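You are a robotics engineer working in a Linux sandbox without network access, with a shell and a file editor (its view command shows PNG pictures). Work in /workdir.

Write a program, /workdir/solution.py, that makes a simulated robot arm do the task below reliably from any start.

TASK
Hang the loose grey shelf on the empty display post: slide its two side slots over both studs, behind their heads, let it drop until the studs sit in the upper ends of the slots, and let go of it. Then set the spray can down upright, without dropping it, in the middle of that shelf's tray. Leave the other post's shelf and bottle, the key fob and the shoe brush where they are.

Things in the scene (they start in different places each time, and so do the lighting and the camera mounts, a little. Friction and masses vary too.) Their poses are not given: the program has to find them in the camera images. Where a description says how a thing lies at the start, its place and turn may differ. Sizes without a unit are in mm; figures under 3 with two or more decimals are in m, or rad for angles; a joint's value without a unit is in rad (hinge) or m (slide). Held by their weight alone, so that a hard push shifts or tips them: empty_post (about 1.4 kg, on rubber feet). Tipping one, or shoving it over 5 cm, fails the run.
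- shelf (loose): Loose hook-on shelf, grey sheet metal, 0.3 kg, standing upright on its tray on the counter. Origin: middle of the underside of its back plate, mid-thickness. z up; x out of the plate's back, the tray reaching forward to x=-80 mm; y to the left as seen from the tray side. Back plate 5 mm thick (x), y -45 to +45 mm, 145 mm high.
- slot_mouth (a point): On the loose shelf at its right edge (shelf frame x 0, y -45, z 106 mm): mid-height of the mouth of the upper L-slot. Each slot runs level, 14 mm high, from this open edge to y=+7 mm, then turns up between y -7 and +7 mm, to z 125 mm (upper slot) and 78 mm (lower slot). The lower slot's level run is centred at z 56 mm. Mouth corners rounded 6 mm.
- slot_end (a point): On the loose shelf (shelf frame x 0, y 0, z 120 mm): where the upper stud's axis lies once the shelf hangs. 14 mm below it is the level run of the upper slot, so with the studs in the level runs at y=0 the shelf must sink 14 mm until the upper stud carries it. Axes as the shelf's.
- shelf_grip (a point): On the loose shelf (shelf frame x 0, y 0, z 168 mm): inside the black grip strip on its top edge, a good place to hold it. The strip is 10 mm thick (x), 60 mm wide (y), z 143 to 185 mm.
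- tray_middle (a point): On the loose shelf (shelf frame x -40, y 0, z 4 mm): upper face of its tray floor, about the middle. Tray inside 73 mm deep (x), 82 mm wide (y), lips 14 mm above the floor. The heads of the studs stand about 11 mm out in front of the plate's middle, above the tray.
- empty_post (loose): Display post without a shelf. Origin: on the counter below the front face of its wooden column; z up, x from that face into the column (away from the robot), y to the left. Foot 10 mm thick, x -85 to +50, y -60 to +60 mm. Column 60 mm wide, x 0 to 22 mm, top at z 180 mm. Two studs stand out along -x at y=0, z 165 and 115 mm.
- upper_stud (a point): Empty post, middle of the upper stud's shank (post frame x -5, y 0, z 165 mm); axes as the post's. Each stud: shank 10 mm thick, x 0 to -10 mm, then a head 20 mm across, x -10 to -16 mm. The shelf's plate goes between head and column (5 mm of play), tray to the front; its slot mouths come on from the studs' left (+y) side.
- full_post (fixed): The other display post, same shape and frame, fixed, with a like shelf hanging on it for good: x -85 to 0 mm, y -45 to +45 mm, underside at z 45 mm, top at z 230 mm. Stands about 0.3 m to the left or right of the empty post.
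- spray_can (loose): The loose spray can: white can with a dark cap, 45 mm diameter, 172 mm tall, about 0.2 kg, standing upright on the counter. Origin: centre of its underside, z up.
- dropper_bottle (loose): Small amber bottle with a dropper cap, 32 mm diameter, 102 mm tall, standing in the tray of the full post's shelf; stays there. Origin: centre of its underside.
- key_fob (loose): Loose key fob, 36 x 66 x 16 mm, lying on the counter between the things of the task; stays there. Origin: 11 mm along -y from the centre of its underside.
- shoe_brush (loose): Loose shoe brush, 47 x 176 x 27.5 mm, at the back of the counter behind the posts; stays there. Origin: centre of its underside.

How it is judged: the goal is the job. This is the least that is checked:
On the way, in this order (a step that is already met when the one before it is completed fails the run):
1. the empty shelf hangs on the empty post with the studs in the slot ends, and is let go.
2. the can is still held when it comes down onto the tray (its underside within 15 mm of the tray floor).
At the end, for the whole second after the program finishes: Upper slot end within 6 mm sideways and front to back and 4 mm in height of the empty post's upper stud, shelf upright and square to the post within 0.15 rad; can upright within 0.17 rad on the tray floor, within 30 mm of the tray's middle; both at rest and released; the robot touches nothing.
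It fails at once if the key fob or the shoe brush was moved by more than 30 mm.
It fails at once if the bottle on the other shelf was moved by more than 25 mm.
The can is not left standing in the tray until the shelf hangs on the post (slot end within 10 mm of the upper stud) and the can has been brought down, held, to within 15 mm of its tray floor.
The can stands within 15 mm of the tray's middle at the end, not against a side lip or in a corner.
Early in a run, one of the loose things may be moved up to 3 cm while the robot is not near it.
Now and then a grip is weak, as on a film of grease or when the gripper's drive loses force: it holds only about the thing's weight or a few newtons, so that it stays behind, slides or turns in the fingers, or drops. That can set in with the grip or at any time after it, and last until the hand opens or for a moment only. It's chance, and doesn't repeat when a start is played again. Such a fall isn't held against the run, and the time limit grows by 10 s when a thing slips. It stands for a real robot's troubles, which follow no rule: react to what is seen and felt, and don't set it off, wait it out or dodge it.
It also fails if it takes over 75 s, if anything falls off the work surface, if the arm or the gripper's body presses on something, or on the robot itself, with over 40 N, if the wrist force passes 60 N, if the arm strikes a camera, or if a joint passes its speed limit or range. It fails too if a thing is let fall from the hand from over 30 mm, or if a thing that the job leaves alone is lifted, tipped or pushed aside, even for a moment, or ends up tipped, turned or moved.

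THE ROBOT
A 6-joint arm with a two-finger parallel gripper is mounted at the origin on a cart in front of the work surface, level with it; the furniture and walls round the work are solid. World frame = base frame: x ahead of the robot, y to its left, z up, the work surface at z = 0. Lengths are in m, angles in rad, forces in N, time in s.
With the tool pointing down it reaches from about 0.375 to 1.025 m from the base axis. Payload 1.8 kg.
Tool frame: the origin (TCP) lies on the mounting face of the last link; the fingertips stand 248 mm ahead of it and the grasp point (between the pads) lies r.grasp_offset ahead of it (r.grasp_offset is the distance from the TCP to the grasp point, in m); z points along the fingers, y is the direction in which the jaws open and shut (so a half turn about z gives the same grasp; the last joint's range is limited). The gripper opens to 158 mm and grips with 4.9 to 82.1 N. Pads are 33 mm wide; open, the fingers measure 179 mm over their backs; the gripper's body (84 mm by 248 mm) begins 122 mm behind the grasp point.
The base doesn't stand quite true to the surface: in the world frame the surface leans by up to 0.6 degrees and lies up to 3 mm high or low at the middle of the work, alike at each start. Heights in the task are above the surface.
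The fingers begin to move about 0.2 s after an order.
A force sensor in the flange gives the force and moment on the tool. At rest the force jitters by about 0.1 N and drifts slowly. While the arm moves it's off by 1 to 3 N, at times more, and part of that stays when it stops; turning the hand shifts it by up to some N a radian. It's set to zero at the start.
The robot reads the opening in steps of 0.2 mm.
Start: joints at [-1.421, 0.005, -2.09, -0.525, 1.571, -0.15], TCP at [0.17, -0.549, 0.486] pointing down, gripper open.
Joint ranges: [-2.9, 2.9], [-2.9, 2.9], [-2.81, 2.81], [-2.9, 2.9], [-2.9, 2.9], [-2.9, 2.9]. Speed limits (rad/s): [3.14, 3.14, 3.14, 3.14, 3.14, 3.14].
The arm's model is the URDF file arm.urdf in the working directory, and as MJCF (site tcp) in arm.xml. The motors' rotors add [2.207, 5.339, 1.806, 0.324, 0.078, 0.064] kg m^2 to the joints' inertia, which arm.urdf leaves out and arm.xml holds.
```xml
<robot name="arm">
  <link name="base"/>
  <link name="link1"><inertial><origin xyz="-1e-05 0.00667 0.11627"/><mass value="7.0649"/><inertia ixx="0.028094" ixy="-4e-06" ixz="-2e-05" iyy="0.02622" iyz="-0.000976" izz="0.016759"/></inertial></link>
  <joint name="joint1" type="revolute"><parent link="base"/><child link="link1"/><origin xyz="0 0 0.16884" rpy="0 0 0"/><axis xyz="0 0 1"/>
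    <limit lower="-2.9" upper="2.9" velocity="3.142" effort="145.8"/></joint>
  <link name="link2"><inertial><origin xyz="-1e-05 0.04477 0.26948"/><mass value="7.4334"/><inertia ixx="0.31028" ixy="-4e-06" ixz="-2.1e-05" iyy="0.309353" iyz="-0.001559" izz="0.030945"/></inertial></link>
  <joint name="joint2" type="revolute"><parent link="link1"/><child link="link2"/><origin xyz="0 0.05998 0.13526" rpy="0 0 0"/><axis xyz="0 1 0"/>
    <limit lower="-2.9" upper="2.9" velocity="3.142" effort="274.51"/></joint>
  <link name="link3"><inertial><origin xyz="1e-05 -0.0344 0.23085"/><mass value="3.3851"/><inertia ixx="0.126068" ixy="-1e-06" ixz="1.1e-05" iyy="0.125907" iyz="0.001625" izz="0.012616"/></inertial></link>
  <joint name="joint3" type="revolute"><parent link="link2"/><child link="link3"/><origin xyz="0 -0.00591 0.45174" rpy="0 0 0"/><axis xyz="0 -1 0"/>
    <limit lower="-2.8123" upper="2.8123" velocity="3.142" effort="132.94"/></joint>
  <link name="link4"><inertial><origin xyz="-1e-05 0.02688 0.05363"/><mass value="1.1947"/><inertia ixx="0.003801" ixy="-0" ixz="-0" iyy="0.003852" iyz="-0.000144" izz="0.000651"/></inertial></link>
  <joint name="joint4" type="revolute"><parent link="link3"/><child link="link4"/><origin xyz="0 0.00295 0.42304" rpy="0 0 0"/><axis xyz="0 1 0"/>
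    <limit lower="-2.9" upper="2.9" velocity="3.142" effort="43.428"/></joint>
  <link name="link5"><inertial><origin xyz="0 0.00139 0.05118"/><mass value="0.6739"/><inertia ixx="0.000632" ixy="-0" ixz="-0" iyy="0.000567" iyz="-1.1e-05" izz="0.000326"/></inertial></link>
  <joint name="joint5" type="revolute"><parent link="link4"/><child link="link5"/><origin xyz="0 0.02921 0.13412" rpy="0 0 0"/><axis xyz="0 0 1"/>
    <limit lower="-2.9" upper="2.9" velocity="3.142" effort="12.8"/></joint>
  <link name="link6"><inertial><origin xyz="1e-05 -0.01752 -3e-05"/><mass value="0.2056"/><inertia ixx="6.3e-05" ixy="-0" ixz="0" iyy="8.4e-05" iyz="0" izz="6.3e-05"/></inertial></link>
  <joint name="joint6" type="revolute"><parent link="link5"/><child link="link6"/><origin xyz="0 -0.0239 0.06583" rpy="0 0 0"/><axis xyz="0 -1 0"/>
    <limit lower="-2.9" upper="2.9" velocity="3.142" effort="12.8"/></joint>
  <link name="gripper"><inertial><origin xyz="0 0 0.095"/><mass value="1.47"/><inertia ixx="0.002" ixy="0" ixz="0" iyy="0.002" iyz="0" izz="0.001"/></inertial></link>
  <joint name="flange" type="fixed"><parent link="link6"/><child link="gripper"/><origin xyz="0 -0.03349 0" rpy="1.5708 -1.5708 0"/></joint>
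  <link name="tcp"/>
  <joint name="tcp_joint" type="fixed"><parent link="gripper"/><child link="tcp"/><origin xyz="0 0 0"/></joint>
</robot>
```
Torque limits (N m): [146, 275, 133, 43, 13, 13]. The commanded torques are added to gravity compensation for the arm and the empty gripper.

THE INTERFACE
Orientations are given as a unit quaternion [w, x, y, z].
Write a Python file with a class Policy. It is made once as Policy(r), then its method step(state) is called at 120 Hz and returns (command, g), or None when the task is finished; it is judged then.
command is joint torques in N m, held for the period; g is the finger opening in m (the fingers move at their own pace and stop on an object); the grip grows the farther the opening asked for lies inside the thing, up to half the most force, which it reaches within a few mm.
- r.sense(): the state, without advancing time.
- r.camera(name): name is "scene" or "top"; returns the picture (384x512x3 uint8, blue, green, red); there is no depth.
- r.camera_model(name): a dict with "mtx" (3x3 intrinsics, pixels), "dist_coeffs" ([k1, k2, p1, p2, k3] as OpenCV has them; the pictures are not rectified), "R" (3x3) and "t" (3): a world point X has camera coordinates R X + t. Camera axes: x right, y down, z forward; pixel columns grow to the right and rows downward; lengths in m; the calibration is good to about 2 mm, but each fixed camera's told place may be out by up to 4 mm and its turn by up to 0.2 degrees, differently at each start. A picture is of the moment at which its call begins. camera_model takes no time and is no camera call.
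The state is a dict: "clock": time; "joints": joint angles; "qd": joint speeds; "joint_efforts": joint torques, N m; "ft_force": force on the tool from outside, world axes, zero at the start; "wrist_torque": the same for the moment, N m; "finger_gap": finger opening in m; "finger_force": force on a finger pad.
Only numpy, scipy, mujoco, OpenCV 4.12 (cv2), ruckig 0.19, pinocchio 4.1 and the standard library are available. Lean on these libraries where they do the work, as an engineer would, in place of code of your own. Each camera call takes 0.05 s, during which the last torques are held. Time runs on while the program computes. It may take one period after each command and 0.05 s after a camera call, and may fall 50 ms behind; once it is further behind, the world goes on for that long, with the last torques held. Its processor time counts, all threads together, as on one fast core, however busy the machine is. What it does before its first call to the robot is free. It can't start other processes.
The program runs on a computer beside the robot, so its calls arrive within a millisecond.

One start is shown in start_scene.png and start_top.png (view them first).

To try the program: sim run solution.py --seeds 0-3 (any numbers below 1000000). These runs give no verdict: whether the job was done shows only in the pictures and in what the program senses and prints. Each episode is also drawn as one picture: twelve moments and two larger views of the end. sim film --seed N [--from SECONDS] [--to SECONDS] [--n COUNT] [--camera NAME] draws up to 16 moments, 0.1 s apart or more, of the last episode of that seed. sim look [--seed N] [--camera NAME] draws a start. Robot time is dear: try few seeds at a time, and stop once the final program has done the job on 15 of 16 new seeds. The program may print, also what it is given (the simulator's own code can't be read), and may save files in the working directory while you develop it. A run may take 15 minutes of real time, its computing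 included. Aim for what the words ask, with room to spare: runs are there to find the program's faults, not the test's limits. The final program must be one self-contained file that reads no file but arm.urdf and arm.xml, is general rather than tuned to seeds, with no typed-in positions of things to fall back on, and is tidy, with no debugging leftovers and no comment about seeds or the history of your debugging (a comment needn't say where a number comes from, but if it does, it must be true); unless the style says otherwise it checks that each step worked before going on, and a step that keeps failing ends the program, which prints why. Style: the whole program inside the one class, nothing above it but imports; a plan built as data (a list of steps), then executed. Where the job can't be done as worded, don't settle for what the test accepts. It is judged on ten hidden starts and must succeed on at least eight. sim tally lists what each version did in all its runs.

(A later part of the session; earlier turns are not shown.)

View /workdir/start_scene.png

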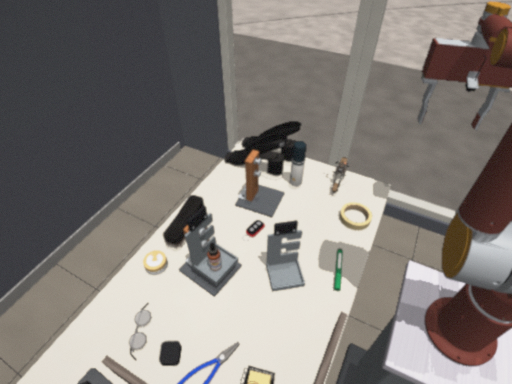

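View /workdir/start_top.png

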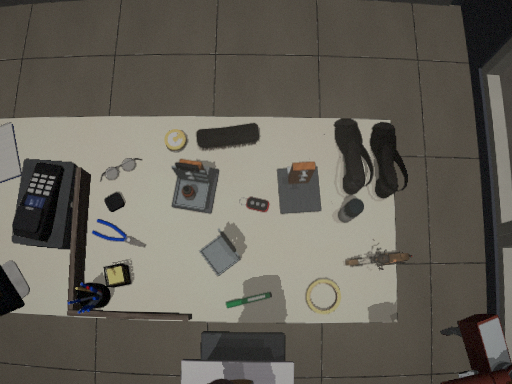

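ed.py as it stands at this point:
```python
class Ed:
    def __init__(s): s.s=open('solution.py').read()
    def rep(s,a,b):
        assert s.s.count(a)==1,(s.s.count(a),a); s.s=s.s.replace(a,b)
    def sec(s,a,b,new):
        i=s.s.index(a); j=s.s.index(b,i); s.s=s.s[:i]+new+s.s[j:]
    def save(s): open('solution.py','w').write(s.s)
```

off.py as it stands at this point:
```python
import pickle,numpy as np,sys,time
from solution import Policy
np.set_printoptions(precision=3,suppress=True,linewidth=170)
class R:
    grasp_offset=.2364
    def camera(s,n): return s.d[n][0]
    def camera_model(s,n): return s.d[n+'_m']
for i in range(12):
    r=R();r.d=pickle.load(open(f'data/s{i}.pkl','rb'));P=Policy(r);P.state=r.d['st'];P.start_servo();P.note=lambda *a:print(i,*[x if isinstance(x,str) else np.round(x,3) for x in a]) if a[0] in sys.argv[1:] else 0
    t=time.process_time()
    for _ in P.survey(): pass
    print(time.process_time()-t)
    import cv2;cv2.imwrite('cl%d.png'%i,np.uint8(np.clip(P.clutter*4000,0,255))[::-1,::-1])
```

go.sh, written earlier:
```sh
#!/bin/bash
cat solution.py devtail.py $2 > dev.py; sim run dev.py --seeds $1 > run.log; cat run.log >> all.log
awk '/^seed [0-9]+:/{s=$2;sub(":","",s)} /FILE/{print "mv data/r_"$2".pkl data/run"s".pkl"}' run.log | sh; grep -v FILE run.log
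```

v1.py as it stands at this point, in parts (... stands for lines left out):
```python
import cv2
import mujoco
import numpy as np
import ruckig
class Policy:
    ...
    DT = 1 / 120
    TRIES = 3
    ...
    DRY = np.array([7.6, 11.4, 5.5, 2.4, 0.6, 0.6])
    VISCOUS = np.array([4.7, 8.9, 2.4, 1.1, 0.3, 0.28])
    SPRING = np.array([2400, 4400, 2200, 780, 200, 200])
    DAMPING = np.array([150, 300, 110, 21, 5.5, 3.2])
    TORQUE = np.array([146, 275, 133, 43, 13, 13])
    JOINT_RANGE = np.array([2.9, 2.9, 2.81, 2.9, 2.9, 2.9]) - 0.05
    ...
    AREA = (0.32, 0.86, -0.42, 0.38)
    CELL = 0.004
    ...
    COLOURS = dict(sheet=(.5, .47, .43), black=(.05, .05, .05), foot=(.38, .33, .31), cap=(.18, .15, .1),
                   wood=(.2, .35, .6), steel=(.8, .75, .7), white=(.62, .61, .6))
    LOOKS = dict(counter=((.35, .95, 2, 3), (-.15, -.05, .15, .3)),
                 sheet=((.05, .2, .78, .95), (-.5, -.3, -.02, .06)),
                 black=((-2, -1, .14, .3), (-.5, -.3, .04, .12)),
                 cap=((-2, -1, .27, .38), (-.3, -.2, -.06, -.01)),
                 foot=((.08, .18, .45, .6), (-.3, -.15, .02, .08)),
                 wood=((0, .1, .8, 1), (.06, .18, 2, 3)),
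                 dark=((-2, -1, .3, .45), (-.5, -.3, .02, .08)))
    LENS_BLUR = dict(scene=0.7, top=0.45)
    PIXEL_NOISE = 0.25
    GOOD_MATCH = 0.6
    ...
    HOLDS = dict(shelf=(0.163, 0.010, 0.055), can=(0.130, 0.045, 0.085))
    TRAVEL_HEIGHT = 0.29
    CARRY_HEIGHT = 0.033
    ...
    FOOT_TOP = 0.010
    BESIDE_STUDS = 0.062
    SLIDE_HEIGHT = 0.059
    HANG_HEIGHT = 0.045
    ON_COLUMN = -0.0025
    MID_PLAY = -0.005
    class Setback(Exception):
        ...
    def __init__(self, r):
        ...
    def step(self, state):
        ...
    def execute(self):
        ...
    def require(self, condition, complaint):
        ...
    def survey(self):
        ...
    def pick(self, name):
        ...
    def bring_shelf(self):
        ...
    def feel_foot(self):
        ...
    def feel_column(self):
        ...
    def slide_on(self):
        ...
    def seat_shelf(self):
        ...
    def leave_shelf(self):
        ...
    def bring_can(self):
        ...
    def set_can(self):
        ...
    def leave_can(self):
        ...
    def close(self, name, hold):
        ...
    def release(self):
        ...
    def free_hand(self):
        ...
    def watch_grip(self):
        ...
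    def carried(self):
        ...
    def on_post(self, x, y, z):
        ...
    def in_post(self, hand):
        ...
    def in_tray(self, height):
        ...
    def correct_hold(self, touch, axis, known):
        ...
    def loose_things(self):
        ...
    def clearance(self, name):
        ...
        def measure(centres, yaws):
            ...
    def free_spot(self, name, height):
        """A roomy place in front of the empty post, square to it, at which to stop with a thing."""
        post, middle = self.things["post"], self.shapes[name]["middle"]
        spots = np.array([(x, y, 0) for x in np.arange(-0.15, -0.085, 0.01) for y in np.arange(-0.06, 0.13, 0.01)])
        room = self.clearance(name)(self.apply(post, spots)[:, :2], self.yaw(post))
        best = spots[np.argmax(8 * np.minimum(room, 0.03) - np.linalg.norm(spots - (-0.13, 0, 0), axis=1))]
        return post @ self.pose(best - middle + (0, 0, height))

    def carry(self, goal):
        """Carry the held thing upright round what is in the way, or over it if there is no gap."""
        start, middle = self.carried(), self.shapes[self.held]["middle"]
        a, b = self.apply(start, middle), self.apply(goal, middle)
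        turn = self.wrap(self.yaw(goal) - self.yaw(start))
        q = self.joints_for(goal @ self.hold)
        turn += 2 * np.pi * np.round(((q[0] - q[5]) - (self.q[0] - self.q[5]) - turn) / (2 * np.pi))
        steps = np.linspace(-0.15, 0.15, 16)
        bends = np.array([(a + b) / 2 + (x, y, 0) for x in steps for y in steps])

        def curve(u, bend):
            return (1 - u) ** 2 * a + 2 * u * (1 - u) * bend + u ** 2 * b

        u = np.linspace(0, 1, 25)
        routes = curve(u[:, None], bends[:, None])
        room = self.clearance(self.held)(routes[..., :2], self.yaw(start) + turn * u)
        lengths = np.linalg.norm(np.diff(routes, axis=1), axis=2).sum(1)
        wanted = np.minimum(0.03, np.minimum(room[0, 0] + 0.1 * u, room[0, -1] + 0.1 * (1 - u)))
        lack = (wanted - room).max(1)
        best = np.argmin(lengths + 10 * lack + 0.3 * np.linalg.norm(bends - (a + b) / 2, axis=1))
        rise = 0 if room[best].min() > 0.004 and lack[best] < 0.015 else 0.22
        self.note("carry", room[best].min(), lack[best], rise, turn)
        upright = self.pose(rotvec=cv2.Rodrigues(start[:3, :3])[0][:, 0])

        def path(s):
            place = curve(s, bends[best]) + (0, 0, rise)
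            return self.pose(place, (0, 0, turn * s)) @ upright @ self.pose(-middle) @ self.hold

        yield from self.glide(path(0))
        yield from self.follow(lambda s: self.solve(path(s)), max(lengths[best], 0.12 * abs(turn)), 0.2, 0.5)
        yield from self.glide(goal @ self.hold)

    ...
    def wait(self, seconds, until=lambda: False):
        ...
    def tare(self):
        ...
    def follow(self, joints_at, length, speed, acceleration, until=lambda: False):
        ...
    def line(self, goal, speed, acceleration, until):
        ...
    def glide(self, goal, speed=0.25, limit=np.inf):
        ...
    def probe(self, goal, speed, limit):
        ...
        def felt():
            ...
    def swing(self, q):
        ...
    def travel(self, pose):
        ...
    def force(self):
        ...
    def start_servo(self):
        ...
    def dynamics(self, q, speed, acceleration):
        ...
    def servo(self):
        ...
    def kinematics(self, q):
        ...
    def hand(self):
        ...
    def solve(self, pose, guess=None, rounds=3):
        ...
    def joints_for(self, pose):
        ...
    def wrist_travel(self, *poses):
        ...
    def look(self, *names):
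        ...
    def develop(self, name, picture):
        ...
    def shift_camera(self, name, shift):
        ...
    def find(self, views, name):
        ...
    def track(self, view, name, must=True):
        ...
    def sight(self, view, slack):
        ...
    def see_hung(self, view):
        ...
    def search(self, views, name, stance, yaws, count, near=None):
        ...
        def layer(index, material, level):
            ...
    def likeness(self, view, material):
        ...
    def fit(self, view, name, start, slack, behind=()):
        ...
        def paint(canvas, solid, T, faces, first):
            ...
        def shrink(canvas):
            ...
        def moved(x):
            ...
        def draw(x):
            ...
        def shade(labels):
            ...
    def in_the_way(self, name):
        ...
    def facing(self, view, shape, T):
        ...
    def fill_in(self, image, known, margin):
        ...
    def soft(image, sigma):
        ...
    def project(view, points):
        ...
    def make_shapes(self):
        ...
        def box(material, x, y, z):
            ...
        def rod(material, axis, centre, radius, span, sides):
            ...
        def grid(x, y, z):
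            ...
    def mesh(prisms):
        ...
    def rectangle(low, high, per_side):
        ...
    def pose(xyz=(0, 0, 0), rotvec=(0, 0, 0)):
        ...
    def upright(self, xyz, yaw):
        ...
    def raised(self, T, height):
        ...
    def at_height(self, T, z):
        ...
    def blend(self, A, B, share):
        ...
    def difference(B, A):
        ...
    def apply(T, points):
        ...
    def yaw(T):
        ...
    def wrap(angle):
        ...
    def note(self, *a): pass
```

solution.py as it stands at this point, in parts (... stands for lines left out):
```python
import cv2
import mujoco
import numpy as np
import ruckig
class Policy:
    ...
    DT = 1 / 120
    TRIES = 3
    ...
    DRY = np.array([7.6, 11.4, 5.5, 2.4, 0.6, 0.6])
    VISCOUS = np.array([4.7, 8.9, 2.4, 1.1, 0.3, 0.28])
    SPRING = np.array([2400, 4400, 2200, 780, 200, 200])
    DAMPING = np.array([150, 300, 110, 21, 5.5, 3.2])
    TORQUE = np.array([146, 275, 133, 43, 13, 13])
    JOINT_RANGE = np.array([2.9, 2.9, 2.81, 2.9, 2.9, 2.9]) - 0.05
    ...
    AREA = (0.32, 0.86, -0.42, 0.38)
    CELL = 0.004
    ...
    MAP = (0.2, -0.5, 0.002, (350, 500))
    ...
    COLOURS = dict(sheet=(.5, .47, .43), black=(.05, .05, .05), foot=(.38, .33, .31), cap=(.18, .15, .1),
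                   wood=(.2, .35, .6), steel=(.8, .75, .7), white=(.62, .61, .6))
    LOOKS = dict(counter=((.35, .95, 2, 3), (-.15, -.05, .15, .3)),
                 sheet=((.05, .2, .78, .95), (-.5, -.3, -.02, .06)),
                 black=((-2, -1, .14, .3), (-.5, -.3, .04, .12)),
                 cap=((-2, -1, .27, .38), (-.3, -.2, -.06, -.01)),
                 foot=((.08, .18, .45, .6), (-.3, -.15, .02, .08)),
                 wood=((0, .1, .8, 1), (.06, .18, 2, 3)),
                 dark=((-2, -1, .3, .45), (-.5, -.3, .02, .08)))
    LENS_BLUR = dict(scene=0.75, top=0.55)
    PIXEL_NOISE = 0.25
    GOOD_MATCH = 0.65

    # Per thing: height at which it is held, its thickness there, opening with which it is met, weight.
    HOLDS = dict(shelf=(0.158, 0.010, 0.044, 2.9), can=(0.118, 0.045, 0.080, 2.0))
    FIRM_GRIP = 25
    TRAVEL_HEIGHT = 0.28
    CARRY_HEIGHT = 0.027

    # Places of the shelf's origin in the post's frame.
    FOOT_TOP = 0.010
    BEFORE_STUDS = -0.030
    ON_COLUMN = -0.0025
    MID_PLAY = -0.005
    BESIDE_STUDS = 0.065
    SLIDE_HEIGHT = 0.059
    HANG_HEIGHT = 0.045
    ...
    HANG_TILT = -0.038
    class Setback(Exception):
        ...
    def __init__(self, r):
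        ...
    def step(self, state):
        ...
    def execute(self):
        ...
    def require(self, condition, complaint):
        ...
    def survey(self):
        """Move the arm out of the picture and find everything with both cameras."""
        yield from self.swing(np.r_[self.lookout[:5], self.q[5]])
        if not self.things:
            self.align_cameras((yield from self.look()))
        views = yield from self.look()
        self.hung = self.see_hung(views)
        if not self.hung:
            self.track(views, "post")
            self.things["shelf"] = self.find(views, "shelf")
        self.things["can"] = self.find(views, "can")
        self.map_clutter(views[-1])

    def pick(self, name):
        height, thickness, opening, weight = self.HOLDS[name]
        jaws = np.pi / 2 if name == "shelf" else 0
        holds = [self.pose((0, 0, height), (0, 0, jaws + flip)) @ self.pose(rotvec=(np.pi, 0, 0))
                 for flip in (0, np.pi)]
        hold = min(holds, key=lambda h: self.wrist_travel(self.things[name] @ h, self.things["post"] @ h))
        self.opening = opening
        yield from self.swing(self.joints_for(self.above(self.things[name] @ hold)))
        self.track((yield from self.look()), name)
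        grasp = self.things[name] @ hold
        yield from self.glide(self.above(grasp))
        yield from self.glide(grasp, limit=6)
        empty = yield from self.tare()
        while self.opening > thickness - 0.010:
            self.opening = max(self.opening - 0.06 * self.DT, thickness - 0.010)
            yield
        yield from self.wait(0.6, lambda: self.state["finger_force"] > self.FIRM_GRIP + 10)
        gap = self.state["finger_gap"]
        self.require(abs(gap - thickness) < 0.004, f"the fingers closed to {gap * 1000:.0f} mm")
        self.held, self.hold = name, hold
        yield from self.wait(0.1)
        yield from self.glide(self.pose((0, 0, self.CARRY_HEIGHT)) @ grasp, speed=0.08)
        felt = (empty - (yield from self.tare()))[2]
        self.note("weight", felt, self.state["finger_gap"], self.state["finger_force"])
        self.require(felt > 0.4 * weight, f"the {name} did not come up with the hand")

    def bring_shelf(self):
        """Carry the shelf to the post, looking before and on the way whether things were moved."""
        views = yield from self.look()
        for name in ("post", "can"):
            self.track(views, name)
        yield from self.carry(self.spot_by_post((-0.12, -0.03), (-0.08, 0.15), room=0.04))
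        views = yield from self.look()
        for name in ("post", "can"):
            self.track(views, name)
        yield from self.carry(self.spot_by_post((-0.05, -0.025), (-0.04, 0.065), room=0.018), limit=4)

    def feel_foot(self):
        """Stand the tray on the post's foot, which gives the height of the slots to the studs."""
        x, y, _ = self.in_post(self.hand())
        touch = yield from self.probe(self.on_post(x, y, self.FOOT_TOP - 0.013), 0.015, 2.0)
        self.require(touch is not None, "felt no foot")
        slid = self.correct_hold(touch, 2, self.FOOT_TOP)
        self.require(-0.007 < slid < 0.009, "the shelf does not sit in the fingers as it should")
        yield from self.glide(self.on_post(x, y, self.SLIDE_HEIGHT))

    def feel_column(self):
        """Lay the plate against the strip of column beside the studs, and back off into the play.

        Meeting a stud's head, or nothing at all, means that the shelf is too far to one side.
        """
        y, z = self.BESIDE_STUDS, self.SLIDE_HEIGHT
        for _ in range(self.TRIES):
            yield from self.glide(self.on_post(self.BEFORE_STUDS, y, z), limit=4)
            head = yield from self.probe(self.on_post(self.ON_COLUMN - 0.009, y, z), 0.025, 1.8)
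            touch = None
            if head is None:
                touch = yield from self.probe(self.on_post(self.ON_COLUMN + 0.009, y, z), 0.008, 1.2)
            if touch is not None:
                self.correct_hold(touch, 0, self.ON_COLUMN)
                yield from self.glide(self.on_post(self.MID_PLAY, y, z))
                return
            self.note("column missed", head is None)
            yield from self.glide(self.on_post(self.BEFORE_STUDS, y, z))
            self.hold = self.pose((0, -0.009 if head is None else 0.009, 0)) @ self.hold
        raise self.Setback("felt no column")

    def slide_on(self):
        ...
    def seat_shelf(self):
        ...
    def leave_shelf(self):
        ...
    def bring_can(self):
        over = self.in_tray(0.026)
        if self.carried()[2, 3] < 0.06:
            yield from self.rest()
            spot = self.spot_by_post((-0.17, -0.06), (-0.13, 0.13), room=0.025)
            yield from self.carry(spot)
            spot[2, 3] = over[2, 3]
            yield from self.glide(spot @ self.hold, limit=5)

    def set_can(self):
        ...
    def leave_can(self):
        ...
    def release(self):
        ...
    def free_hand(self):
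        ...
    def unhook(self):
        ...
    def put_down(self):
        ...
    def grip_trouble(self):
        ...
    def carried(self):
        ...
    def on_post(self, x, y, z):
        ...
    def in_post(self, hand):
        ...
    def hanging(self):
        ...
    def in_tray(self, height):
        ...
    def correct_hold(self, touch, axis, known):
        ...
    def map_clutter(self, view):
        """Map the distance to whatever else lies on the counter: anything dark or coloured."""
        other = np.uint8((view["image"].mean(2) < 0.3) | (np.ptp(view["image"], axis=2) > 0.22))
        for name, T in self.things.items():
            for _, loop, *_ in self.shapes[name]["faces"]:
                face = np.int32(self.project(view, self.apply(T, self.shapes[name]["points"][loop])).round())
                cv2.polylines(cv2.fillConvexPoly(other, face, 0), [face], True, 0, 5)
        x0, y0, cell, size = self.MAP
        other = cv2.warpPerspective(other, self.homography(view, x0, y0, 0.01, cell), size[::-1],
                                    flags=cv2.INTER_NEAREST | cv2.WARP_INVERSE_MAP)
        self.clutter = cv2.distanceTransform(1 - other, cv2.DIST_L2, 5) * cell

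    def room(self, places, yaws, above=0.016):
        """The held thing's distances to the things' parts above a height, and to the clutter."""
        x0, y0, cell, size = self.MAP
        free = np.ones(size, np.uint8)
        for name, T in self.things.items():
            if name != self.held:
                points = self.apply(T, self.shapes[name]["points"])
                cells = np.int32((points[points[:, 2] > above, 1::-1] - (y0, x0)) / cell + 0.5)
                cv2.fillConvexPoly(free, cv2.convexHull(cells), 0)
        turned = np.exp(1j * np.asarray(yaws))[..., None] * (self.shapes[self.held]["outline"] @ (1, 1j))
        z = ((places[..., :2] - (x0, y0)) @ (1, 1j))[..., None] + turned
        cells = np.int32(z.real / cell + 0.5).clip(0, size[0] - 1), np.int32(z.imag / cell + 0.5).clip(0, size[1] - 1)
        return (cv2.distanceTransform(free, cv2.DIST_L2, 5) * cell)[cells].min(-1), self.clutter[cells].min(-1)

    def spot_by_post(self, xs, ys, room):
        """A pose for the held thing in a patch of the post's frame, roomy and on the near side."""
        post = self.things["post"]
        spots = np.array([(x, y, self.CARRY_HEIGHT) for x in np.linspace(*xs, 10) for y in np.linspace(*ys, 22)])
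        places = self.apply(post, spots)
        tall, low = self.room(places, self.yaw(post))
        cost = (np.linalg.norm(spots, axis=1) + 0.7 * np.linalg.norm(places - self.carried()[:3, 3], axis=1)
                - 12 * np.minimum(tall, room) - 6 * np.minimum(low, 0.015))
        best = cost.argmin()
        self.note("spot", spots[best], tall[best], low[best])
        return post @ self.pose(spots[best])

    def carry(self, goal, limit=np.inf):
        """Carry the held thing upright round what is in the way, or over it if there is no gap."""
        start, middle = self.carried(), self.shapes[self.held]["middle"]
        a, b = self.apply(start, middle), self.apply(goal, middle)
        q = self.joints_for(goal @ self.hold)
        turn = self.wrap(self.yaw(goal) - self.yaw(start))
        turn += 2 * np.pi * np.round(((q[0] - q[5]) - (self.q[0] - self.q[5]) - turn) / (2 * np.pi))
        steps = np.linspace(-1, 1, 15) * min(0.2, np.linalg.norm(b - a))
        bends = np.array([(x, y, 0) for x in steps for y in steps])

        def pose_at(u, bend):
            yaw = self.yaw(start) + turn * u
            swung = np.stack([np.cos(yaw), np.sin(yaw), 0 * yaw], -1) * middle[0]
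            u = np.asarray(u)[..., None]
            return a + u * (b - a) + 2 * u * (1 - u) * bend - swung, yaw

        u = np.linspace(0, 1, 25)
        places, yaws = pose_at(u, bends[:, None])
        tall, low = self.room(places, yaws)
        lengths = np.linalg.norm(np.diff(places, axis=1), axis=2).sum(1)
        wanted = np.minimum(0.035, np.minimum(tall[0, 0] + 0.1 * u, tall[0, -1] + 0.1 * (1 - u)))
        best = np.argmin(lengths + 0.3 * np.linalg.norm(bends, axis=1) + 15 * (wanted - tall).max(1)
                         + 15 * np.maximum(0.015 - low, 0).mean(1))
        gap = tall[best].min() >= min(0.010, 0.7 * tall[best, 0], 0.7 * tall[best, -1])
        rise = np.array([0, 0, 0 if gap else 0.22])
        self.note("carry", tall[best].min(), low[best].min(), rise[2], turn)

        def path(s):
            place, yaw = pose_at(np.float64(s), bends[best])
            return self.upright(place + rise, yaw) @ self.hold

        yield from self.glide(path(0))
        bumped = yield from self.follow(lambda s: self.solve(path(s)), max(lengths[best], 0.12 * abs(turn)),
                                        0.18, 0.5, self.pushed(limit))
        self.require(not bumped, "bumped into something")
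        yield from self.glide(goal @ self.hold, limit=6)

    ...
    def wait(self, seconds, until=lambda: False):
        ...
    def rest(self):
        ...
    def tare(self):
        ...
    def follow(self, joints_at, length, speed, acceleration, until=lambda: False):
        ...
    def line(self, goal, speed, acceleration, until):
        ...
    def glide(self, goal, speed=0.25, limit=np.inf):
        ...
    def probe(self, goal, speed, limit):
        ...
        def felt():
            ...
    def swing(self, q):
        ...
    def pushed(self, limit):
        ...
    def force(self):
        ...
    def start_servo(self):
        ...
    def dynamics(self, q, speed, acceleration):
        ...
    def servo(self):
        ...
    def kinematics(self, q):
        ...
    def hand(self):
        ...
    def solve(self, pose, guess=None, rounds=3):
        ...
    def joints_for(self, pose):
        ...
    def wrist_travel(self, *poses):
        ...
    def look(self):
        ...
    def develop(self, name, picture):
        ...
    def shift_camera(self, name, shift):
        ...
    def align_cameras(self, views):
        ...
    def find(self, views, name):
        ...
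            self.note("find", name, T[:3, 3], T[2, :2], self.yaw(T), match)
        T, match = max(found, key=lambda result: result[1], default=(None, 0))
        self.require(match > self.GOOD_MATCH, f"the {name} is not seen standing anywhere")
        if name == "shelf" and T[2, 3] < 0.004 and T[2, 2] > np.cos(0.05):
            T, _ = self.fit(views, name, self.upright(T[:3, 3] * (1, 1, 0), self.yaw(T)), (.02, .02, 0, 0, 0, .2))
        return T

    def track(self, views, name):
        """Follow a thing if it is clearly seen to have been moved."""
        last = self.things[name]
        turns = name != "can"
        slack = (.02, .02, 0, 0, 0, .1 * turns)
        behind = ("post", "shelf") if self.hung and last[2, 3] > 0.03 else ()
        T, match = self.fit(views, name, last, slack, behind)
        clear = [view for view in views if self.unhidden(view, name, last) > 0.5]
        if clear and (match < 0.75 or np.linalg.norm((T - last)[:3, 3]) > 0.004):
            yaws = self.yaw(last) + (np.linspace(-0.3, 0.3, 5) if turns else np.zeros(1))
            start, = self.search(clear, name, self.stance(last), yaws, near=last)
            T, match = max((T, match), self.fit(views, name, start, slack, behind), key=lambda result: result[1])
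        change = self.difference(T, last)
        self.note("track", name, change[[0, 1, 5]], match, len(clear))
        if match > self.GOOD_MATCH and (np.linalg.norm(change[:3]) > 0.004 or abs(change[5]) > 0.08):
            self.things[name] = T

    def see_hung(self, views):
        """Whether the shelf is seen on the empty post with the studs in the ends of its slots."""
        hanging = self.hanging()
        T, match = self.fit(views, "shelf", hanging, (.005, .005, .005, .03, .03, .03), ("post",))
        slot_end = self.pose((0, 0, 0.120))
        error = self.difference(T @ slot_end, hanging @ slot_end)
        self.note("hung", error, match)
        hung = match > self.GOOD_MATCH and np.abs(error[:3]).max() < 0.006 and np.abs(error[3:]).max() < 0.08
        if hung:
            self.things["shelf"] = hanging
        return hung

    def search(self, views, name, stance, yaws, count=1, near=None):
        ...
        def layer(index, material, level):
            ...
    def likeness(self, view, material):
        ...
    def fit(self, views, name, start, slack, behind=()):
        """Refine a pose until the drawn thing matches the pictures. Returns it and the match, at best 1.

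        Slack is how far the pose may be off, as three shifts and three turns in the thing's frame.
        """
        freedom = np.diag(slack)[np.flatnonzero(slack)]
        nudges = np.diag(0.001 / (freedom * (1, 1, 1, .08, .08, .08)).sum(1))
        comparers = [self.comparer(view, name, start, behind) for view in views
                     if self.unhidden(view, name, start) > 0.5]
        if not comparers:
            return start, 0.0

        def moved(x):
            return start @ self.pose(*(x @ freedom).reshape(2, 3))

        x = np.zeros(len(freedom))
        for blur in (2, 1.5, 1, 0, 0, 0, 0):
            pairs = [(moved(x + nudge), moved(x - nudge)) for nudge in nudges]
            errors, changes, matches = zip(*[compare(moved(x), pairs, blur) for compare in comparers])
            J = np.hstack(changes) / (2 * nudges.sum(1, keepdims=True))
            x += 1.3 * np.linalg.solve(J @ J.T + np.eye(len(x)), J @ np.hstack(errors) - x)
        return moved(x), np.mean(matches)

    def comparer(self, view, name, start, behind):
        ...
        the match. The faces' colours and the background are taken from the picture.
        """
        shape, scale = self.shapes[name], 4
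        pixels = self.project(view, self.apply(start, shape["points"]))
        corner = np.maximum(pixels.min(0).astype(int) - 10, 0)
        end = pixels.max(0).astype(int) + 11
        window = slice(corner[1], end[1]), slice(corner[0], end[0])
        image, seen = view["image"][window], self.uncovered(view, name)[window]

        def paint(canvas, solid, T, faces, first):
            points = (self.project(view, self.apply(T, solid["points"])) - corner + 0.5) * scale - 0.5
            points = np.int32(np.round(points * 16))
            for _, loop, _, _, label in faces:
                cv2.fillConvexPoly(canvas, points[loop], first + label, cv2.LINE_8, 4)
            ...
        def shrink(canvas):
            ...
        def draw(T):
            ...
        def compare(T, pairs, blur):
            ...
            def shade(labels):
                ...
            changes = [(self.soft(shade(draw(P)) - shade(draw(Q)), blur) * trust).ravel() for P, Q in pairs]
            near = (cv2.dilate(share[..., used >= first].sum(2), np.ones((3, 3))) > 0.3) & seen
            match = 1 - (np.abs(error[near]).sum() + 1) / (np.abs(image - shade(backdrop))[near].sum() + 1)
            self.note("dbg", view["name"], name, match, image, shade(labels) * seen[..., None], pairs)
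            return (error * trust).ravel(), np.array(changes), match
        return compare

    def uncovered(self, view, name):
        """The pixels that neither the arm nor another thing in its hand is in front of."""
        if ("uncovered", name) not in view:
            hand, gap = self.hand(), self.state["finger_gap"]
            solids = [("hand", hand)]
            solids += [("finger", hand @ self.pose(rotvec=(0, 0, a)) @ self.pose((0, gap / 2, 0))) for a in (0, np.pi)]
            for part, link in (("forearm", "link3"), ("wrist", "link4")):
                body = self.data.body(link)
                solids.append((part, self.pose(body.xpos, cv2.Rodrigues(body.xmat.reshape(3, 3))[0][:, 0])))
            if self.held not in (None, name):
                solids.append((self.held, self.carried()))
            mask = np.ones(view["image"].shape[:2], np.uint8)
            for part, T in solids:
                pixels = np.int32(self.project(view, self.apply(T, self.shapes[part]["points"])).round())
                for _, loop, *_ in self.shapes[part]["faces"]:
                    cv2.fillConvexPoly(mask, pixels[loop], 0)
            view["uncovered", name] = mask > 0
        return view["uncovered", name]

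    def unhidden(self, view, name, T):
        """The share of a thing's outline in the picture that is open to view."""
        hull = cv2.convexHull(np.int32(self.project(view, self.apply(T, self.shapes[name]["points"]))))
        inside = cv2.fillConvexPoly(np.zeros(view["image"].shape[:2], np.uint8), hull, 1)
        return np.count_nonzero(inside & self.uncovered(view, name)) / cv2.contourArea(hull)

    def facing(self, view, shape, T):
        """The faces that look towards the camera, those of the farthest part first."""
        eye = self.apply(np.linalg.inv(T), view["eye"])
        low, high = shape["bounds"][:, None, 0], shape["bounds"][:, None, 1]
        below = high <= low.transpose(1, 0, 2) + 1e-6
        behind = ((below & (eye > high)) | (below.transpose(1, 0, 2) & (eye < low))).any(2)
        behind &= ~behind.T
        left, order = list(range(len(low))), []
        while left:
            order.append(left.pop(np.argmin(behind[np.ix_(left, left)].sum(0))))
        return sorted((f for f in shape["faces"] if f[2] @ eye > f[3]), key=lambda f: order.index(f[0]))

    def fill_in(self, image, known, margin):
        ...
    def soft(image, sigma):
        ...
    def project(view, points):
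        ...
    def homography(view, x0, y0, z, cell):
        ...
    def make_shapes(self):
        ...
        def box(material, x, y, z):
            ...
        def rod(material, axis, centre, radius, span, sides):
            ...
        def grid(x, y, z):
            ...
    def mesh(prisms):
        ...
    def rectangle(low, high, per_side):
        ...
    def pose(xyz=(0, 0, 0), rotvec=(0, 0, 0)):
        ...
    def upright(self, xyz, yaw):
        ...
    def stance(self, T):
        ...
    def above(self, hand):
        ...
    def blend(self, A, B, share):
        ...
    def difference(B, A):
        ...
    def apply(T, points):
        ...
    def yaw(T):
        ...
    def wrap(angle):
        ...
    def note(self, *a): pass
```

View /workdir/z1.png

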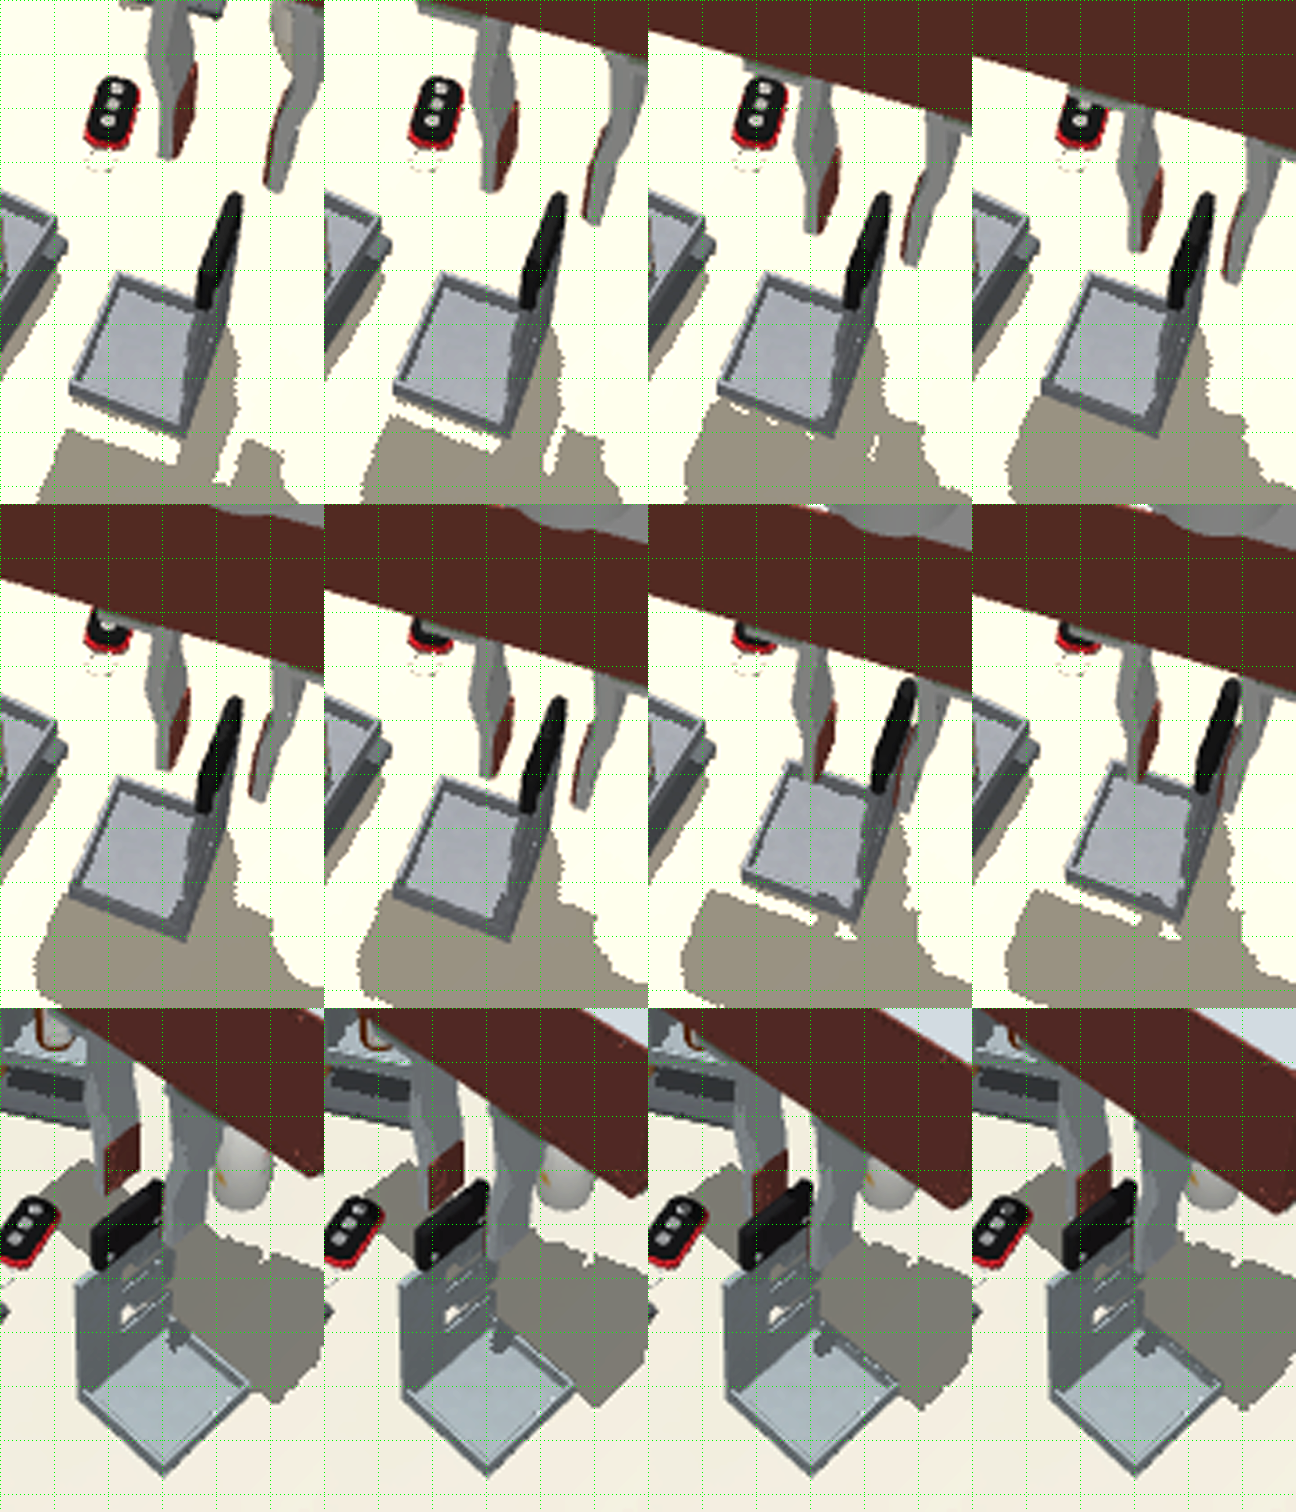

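```bash
cd /workdir; python - <<'E'
from ed import Ed
e=Ed()
e.rep("shelf=(0.158, 0.010, 0.044, 2.9), can=(0.118, 0.045, 0.080, 2.0)","shelf=(0.158, 0.010, 0.075, 2.9), can=(0.118, 0.045, 0.090, 2.0)")
e.sec('''        self.track((yield from self.look()), name)
''','''        yield from self.wait(0.6, lambda: self.state["finger_force"]''','''        self.track((yield from self.look()), name)
        yield from self.glide(self.above(self.things[name] @ hold))
        yield from self.glide(self.things[name] @ hold, limit=6)
        self.track((yield from self.look()), name)
        grasp = self.things[name] @ hold
        yield from self.glide(grasp, limit=6)
        self.opening = thickness + 0.024
        empty = yield from self.tare()
        while self.opening > thickness - 0.010:
            self.opening = max(self.opening - 0.06 * self.DT, thickness - 0.010)
            yield
''')
e.sec('''        views = yield from self.look()
        for name in ("post", "can"):''',"    def feel_foot",'''        for patch in (dict(xs=(-0.12, -0.03), ys=(-0.08, 0.15), room=0.04, low_cost=3),
                      dict(xs=(-0.05, -0.025), ys=(-0.04, 0.065), room=0.018, low_cost=20)):
            views = yield from self.look()
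            for name in ("post", "can", "shelf"):
                self.track(views, name)
            yield from self.carry(self.spot_by_post(**patch))

''')
e.rep('''        for _ in range(self.TRIES):
            yield from self.glide(self.on_post(self.BEFORE_STUDS, y, z), limit=4)
''','''        for _ in range(self.TRIES):
            yield from self.rest()
            yield from self.carry(self.things["post"] @ self.pose((self.BEFORE_STUDS, y, z)))
''')
e.rep("self.spot_by_post((-0.17, -0.06), (-0.13, 0.13), room=0.025)","self.spot_by_post(xs=(-0.17, -0.06), ys=(-0.13, 0.13), room=0.025, low_cost=6)")
e.sec("    def spot_by_post(","    def carry(",'''    def spot_by_post(self, xs, ys, room, low_cost):
        """A pose for the held thing in a patch of the post's frame: roomy, near, and easy to get to."""
        post, now = self.things["post"], self.carried()[:3, 3]
        spots = np.array([(x, y, self.CARRY_HEIGHT) for x in np.linspace(*xs, 10) for y in np.linspace(*ys, 22)])
        places = self.apply(post, spots)
        tall, low = self.room(np.linspace(places, now, 12), self.yaw(post))
        cost = (np.linalg.norm(spots, axis=1) + 0.7 * np.linalg.norm(places - now, axis=1)
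                - 12 * np.minimum(tall[0], room) - low_cost * np.minimum(low[0], 0.012)
                - 20 * np.minimum(tall[:8].min(0), 0.012))
        best = cost.argmin()
        self.note("spot", spots[best], tall[0, best], low[0, best])
        return post @ self.pose(spots[best])

''')
e.rep("def carry(self, goal, limit=np.inf):","def carry(self, goal):")
e.rep("0.18, 0.5, self.pushed(limit))","0.18, 0.5, self.pushed(5 + 8 * abs(turn)))")
e.sec("    def track(","    def see_hung(",'''    def track(self, views, name):
        """Follow a thing if it is clearly seen to have moved. In the hand it can only be off sideways."""
        held = name == self.held
        last = self.carried() if held else self.things[name]
        turns = name != "can" and not held
        slack = (.003 if held else .02, .02, 0, 0, 0, .1 * turns)
        behind = ("post",) if held else ("post", "shelf") if self.hung and last[2, 3] > 0.03 else ()
        T, match = self.fit(views, name, last, slack, behind)
        clear = [view for view in views if self.in_view(view, name, last)]
        if clear and (match < 0.75 or np.linalg.norm((T - last)[:3, 3]) > 0.004):
            yaws = self.yaw(last) + (np.linspace(-0.3, 0.3, 5) if turns else np.zeros(1))
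            start, = self.search(clear, name, self.stance(last), yaws, near=last)
            T, match = max((T, match), self.fit(views, name, start, slack, behind), key=lambda result: result[1])
        change = self.difference(np.linalg.inv(last) @ T, np.eye(4))
        self.note("track", name, change[[0, 1, 5]], match, len(clear))
        if match < self.GOOD_MATCH:
            return
        if held:
            if abs(change[1]) > 0.004:
                self.hold = self.pose((0, -change[1], 0)) @ self.hold
        elif np.linalg.norm(change[:3]) > 0.004 or abs(change[5]) > 0.08:
            self.things[name] = T

''')
e.rep('''        comparers = [self.comparer(view, name, start, behind) for view in views
                     if self.unhidden(view, name, start) > 0.5]
''','''        comparers = [self.comparer(view, name, start, behind) for view in views if self.in_view(view, name, start)]
''')
e.rep("self.uncovered(view, name)[window]","self.uncovered(view, name, start)[window]")
e.sec("    def uncovered(","    def facing(",'''    def uncovered(self, view, name, place):
        """The pixels in which neither the arm nor a loose thing stands in front of a thing's place."""
        hand, gap = self.hand(), self.state["finger_gap"]
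        solids = [("hand", hand)]
        solids += [("finger", hand @ self.pose(rotvec=(0, 0, a)) @ self.pose((0, gap / 2, 0))) for a in (0, np.pi)]
        for part, link in (("forearm", "link3"), ("wrist", "link4")):
            body = self.data.body(link)
            solids.append((part, self.pose(body.xpos, cv2.Rodrigues(body.xmat.reshape(3, 3))[0][:, 0])))
        for other in {"shelf", "can"} & self.things.keys() - {name}:
            T = self.carried() if other == self.held else self.things[other]
            nearer = np.linalg.norm(T[:2, 3] - view["eye"][:2]) < np.linalg.norm(place[:2, 3] - view["eye"][:2])
            if nearer and not (other == "shelf" and self.hung):
                solids.append((other, T))
        mask = np.ones(view["image"].shape[:2], np.uint8)
        for part, T in solids:
            self.blot(mask, view, part, T)
        return mask > 0

    def blot(self, mask, view, name, T):
        """Set to 0 the pixels that a shape covers."""
        pixels = np.int32(self.project(view, self.apply(T, self.shapes[name]["points"])).round())
        for _, loop, *_ in self.shapes[name]["faces"]:
            cv2.fillConvexPoly(mask, pixels[loop], 0)
        return mask

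    def in_view(self, view, name, T):
        """Whether enough of a thing is open to view for a fit."""
        inside = self.blot(np.ones(view["image"].shape[:2], np.uint8), view, name, T) == 0
        return np.count_nonzero(inside & self.uncovered(view, name, T)) > 0.45 * np.count_nonzero(inside) + 30

''')
e.sec('''        for name, T in self.things.items():
            for _, loop''',"        x0, y0, cell, size = self.MAP\n        other",'''        unknown = np.ones_like(other)
        for name, T in self.things.items():
            self.blot(unknown, view, name, T)
        other &= cv2.erode(unknown, np.ones((7, 7)))
''')
e.rep('''        self.hung = self.see_hung(views)
''','''        self.things = {name: self.things[name] for name in ("post", "full post")}
        self.hung = self.see_hung(views)
''')
e.save()
E
OPENBLAS_NUM_THREADS=1 python off.py | tail -3; rm cl*.png; ./go.sh 0-1
```

```text
1.1548866659999995
1.1627788769999992
1.1247048030000002
seed 0: ran (54.38 s, 4.96 s of it while the program computed)
  peaks (forces smoothed over 0.04 s; joint_speed as a share of its limit): {'wrist_N': 3.84, 'joint_speed': 0.43}
  printed:
    0.11 align post [0.6679 0.0869] -0.2079 [-0.0073  0.0013  0.0157] [0.9132 0.9073]
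    0.11 align full post [ 0.6728 -0.1937] 0.0994 [-0.0087  0.0001  0.0079] [0.7762 0.7865]
    0.65 hung [ 0.0069 -0.0023 -0.0279 -0.0132 -0.12    0.1209] -0.7259
    0.65 track post [-0.0004 -0.0002  0.0053] 0.91 2.0
    0.65 find shelf [ 0.4735  0.0411 -0.002 ] [0.0148 0.0028] -0.4065 0.8384
    0.65 find can [ 0.4508 -0.127   0.    ] [0. 0.] -0.2236 0.9068
    3.52 track shelf [ 0.0004 -0.0009 -0.0088] 0.831 1.0
    4.88 track shelf [ 0.004   0.0144 -0.0106] 0.8244 1.0
    7.48 weight 3.4158 0.0098 41.0155
    7.59 track post [-0.0002 -0.0002  0.0137] 0.9072 1.0
    7.59 track can [-0.0004 -0.0006  0.    ] 0.9269 1.0
    7.59 track shelf [-0.0034  0.0025  0.    ] 0.6895 1.0
    7.59 spot [-0.08   -0.0252  0.027 ] 0.0472 0.0252
    7.59 carry 0.0472 0.0252 0.0 0.1909
    9.31 track post [-0.0006 -0.0018  0.0078] 0.9034 1.0
    9.31 track can [ 0.0001 -0.0004  0.    ] 0.8923 2.0
    9.31 track shelf [-0.0017  0.0036  0.    ] 0.5875 1.0
    9.31 spot [-0.05  -0.03   0.027] 0.018 0.016
    9.31 carry 0.018 0.0152 0.0 -0.0009
    12.10 touch 2.0 0.0015
    13.05 carry 0.014 0.016 0.0 -0.0003
    17.32 touch 0.0 -0.0004
    21.48 touch 1.0 -0.0008
    23.40 seat 0.0003
    26.77 hung [ 0.002  -0.0009  0.0003  0.0049  0.0156  0.0129] 0.8189
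    26.77 find can [ 0.4501 -0.1268  0.    ] [0. 0.] -0.2236 0.9081
    26.77 find can [0.6256 0.1372 0.0478] [0.038 0.   ] -0.2236 -4.4023
    28.74 track can [-0.0006  0.0019  0.    ] 0.8875 1.0
    30.24 track can [-0.  0.  0.] 0.0 0.0
    32.23 weight 2.6667 0.0439 41.0485
    32.33 spot [-0.1089 -0.0929  0.027 ] 0.0312 0.0156
    32.33 carry 0.0312 0.0156 0.0 0.0
    37.83 can touch 0.0029
    41.37 hung [-0.0007 -0.0009 -0.003   0.0021 -0.0123  0.0115] 0.4469
    41.37 track post [-0.0005 -0.001   0.0043] 0.6369 2.0
    41.37 find shelf [ 0.6282  0.0774 -0.0015] [0.1399 0.044 ] -1.7713 0.3458
    41.37 find shelf [ 0.6335  0.1078 -0.0026] [0.0999 0.0165] 1.3998 0.3992
    41.37 find shelf [ 0.6669  0.0869 -0.0029] [0.1578 0.0801] -0.8926 0.2316
    41.4 s: could not leave the can standing: the shelf is not seen standing anywhere
    44.26 hung [-0.0005 -0.001  -0.0033  0.0004 -0.0143  0.011 ] 0.4464
    44.26 track post [-0.0004 -0.0006  0.0067] 0.6385 2.0
    44.26 find shelf [ 0.6278  0.0779 -0.001 ] [0.1349 0.0411] -1.7807 0.3355
    44.26 find shelf [ 0.6337  0.1078 -0.003 ] [0.1004 0.015 ] 1.3968 0.4054
    44.26 find shelf [ 0.664   0.0846 -0.0022] [0.1588 0.0522] -0.9327 0.2163
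    44.3 s: could not survey the counter: the shelf is not seen standing anywhere
    47.21 hung [-0.0005 -0.0011 -0.0037  0.001  -0.0137  0.0157] 0.447
    47.21 track post [-0.0005 -0.001   0.0054] 0.6359 2.0
    47.21 find shelf [ 0.6333  0.1083 -0.0019] [0.1015 0.0178] 1.4009 0.4044
    47.21 find shelf [ 0.6283  0.0776 -0.0005] [0.1377 0.0478] -1.7768 0.347
    47.21 find shelf [ 0.6644  0.0849 -0.0027] [0.1586 0.0566] -0.934 0.2242
    47.2 s: could not survey the counter: the shelf is not seen standing anywhere
    50.56 hung [-0.0008 -0.0008 -0.0023  0.0057 -0.0131  0.0117] 0.4483
    50.56 track post [-0.0004 -0.0007  0.0064] 0.637 2.0
    50.56 find shelf [ 0.6277  0.0775 -0.0015] [0.1376 0.0403] -1.7815 0.344
    50.56 find shelf [ 0.6343  0.1079 -0.0018] [0.103 0.013] 1.3835 0.4081
    50.56 find shelf [ 0.6647  0.0857 -0.0023] [0.1528 0.0613] -0.9232 0.2142
    50.6 s: could not survey the counter: the shelf is not seen standing anywhere
    Stopping: failed 3 times to survey the counter.
seed 1: ran (53.03 s, 3.92 s of it while the program computed)
  peaks (forces smoothed over 0.04 s; joint_speed as a share of its limit): {'wrist_N': 4.3, 'joint_speed': 0.59}
  printed:
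    0.11 align post [ 0.6442 -0.1777] 0.2107 [0.0026 0.0008 0.0122] [0.8282 0.8915]
    0.11 align full post [0.6532 0.1667] -0.0102 [ 0.0037 -0.0003  0.0201] [0.8137 0.8131]
    0.57 hung [-0.0106  0.0133  0.0122 -0.0546 -0.0565  0.1058] -0.0096
    0.57 track post [-0.0001 -0.0004  0.0013] 0.8592 2.0
    0.57 find shelf [0.441  0.1604 0.0006] [-0.0126 -0.0089] -3.0582 0.873
    0.57 find can [ 0.4898 -0.1573  0.    ] [0. 0.] 0.1986 0.9049
    3.27 track shelf [-0.0001 -0.      0.001 ] 0.8437 2.0
    4.62 track shelf [ 0.0104  0.0177 -0.0036] 0.8396 1.0
    7.31 weight 4.1868 0.0098 40.9676
    7.42 track post [ 0.0002 -0.0003 -0.0002] 0.891 1.0
    7.42 track can [-0.0008 -0.0001  0.    ] 0.924 1.0
    7.42 track shelf [ 0.0002 -0.0005  0.    ] 0.8144 1.0
    7.42 spot [-0.03   0.15   0.027] 0.0432 0.0
    7.42 carry 0.0432 0.0 0.0 -3.0275
    10.51 track post [ 0.0004 -0.0003  0.0012] 0.8967 1.0
    10.51 track can [ 0.0014 -0.0022  0.    ] 0.9117 1.0
    10.51 track shelf [-0.0018  0.0092  0.    ] 0.7461 1.0
    10.51 spot [-0.0278  0.065   0.027 ] 0.0132 0.0372
    10.51 carry 0.0132 0.0 0.0 0.0067
    13.82 touch 2.0 0.0008
    14.77 carry 0.0124 0.0368 0.0 -0.0004
    18.11 touch 0.0 0.0002
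    22.25 touch 1.0 -0.0009
    24.18 seat -0.0
    27.20 hung [ 0.0011 -0.0009 -0.0007  0.0019  0.0145  0.0136] 0.6947
    27.20 find can [ 0.4898 -0.1572  0.    ] [0. 0.] 0.1986 0.9059
    27.20 find can [ 0.6187 -0.1489  0.0475] [0.038 0.   ] 0.1986 0.3918
    29.14 track can [0.0011 0.0023 0.    ] 0.8911 1.0
    30.64 track can [0. 0. 0.] 0.0 0.0
    32.62 weight 2.2771 0.0444 40.3579
    32.73 spot [-0.1333  0.0433  0.027 ] 0.0268 0.1135
    32.73 carry 0.0268 0.1003 0.0 0.0002
    37.30 can touch 0.0004
    40.43 hung [-0.0056  0.0043  0.0129  0.0477  0.0096 -0.0008] 0.4725
    40.43 track post [-0.0012 -0.0002 -0.0114] 0.7619 2.0
    40.43 find shelf [ 0.6034 -0.1937  0.0081] [ 0.1596 -0.0151] -1.3305 0.5381
    40.43 find shelf [ 0.6055 -0.2059  0.0028] [ 0.1318 -0.0577] -1.3998 0.6608
    40.43 find shelf [ 0.6076 -0.1733  0.0068] [0.0999 0.0358] -0.4704 -0.0783
    40.43 find can [ 0.5949 -0.2012  0.    ] [0. 0.] 0.1986 0.2011
    40.43 find can [ 0.5638 -0.0213  0.    ] [0. 0.] 0.1986 -0.4119
    40.43 find can [ 0.6161 -0.1352  0.    ] [0. 0.] 0.1986 0.5207
    40.4 s: could not leave the can standing: the can is not seen standing anywhere
    43.35 hung [-0.0055  0.0042  0.0122  0.0452  0.0094 -0.0001] 0.4751
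    43.35 track post [-0.0012 -0.0002 -0.0117] 0.761 2.0
    43.35 find shelf [ 0.6033 -0.1936  0.0082] [ 0.1585 -0.0145] -1.3378 0.5388
    43.35 find shelf [ 0.6055 -0.2057  0.003 ] [ 0.1339 -0.0555] -1.3994 0.66
    43.35 find shelf [ 0.6001 -0.181  -0.0035] [0.0551 0.0465] 1.426 0.1472
    43.35 find can [ 0.595  -0.2012  0.    ] [0. 0.] 0.1986 0.2043
    43.35 find can [ 0.562  -0.0241  0.    ] [0. 0.] 0.1986 -0.4193
    43.35 find can [ 0.6155 -0.1352  0.    ] [0. 0.] 0.1986 0.483
    43.4 s: could not survey the counter: the can is not seen standing anywhere
    46.21 hung [-0.006   0.0049  0.0141  0.0525  0.0117 -0.0013] 0.4762
    46.21 track post [-0.0012 -0.0002 -0.0126] 0.7619 2.0
    46.21 find shelf [ 0.6036 -0.1937  0.0084] [ 0.1631 -0.0143] -1.3267 0.5388
    46.21 find shelf [ 0.6056 -0.206   0.0025] [ 0.1328 -0.0559] -1.3986 0.6612
    46.21 find shelf [ 0.6021 -0.1795 -0.0038] [0.0792 0.0363] 1.4794 0.2314
    46.21 find can [ 0.5947 -0.2014  0.    ] [0. 0.] 0.1986 0.1883
    46.21 find can [ 0.5638 -0.0211  0.    ] [0. 0.] 0.1986 -0.4333
    46.21 find can [ 0.6156 -0.1351  0.    ] [0. 0.] 0.1986 0.4927
    46.2 s: could not survey the counter: the can is not seen standing anywhere
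    49.48 hung [-0.0057  0.0044  0.0127  0.048   0.0097 -0.0027] 0.4745
    49.48 track post [-0.0012 -0.0002 -0.0126] 0.7612 2.0
    49.48 find shelf [ 0.6032 -0.1937  0.008 ] [ 0.1603 -0.0186] -1.3384 0.5377
    49.48 find shelf [ 0.6054 -0.2055  0.003 ] [ 0.1315 -0.0558] -1.3986 0.6582
    49.48 find shelf [ 0.5998 -0.1821 -0.0031] [0.0492 0.0485] 1.4122 0.114
    49.48 find can [ 0.5949 -0.2013  0.    ] [0. 0.] 0.1986 0.1999
    49.48 find can [ 0.5638 -0.0213  0.    ] [0. 0.] 0.1986 -0.4147
    49.48 find can [ 0.6157 -0.1352  0.    ] [0. 0.] 0.1986 0.4962
    49.5 s: could not survey the counter: the can is not seen standing anywhere
    Stopping: failed 3 times to survey the counter.
seed 0 drawn, picture: /workdir/pics/film_20_0.png
seed 1 drawn, picture: /workdir/pics/film_20_1.png
2 run
```

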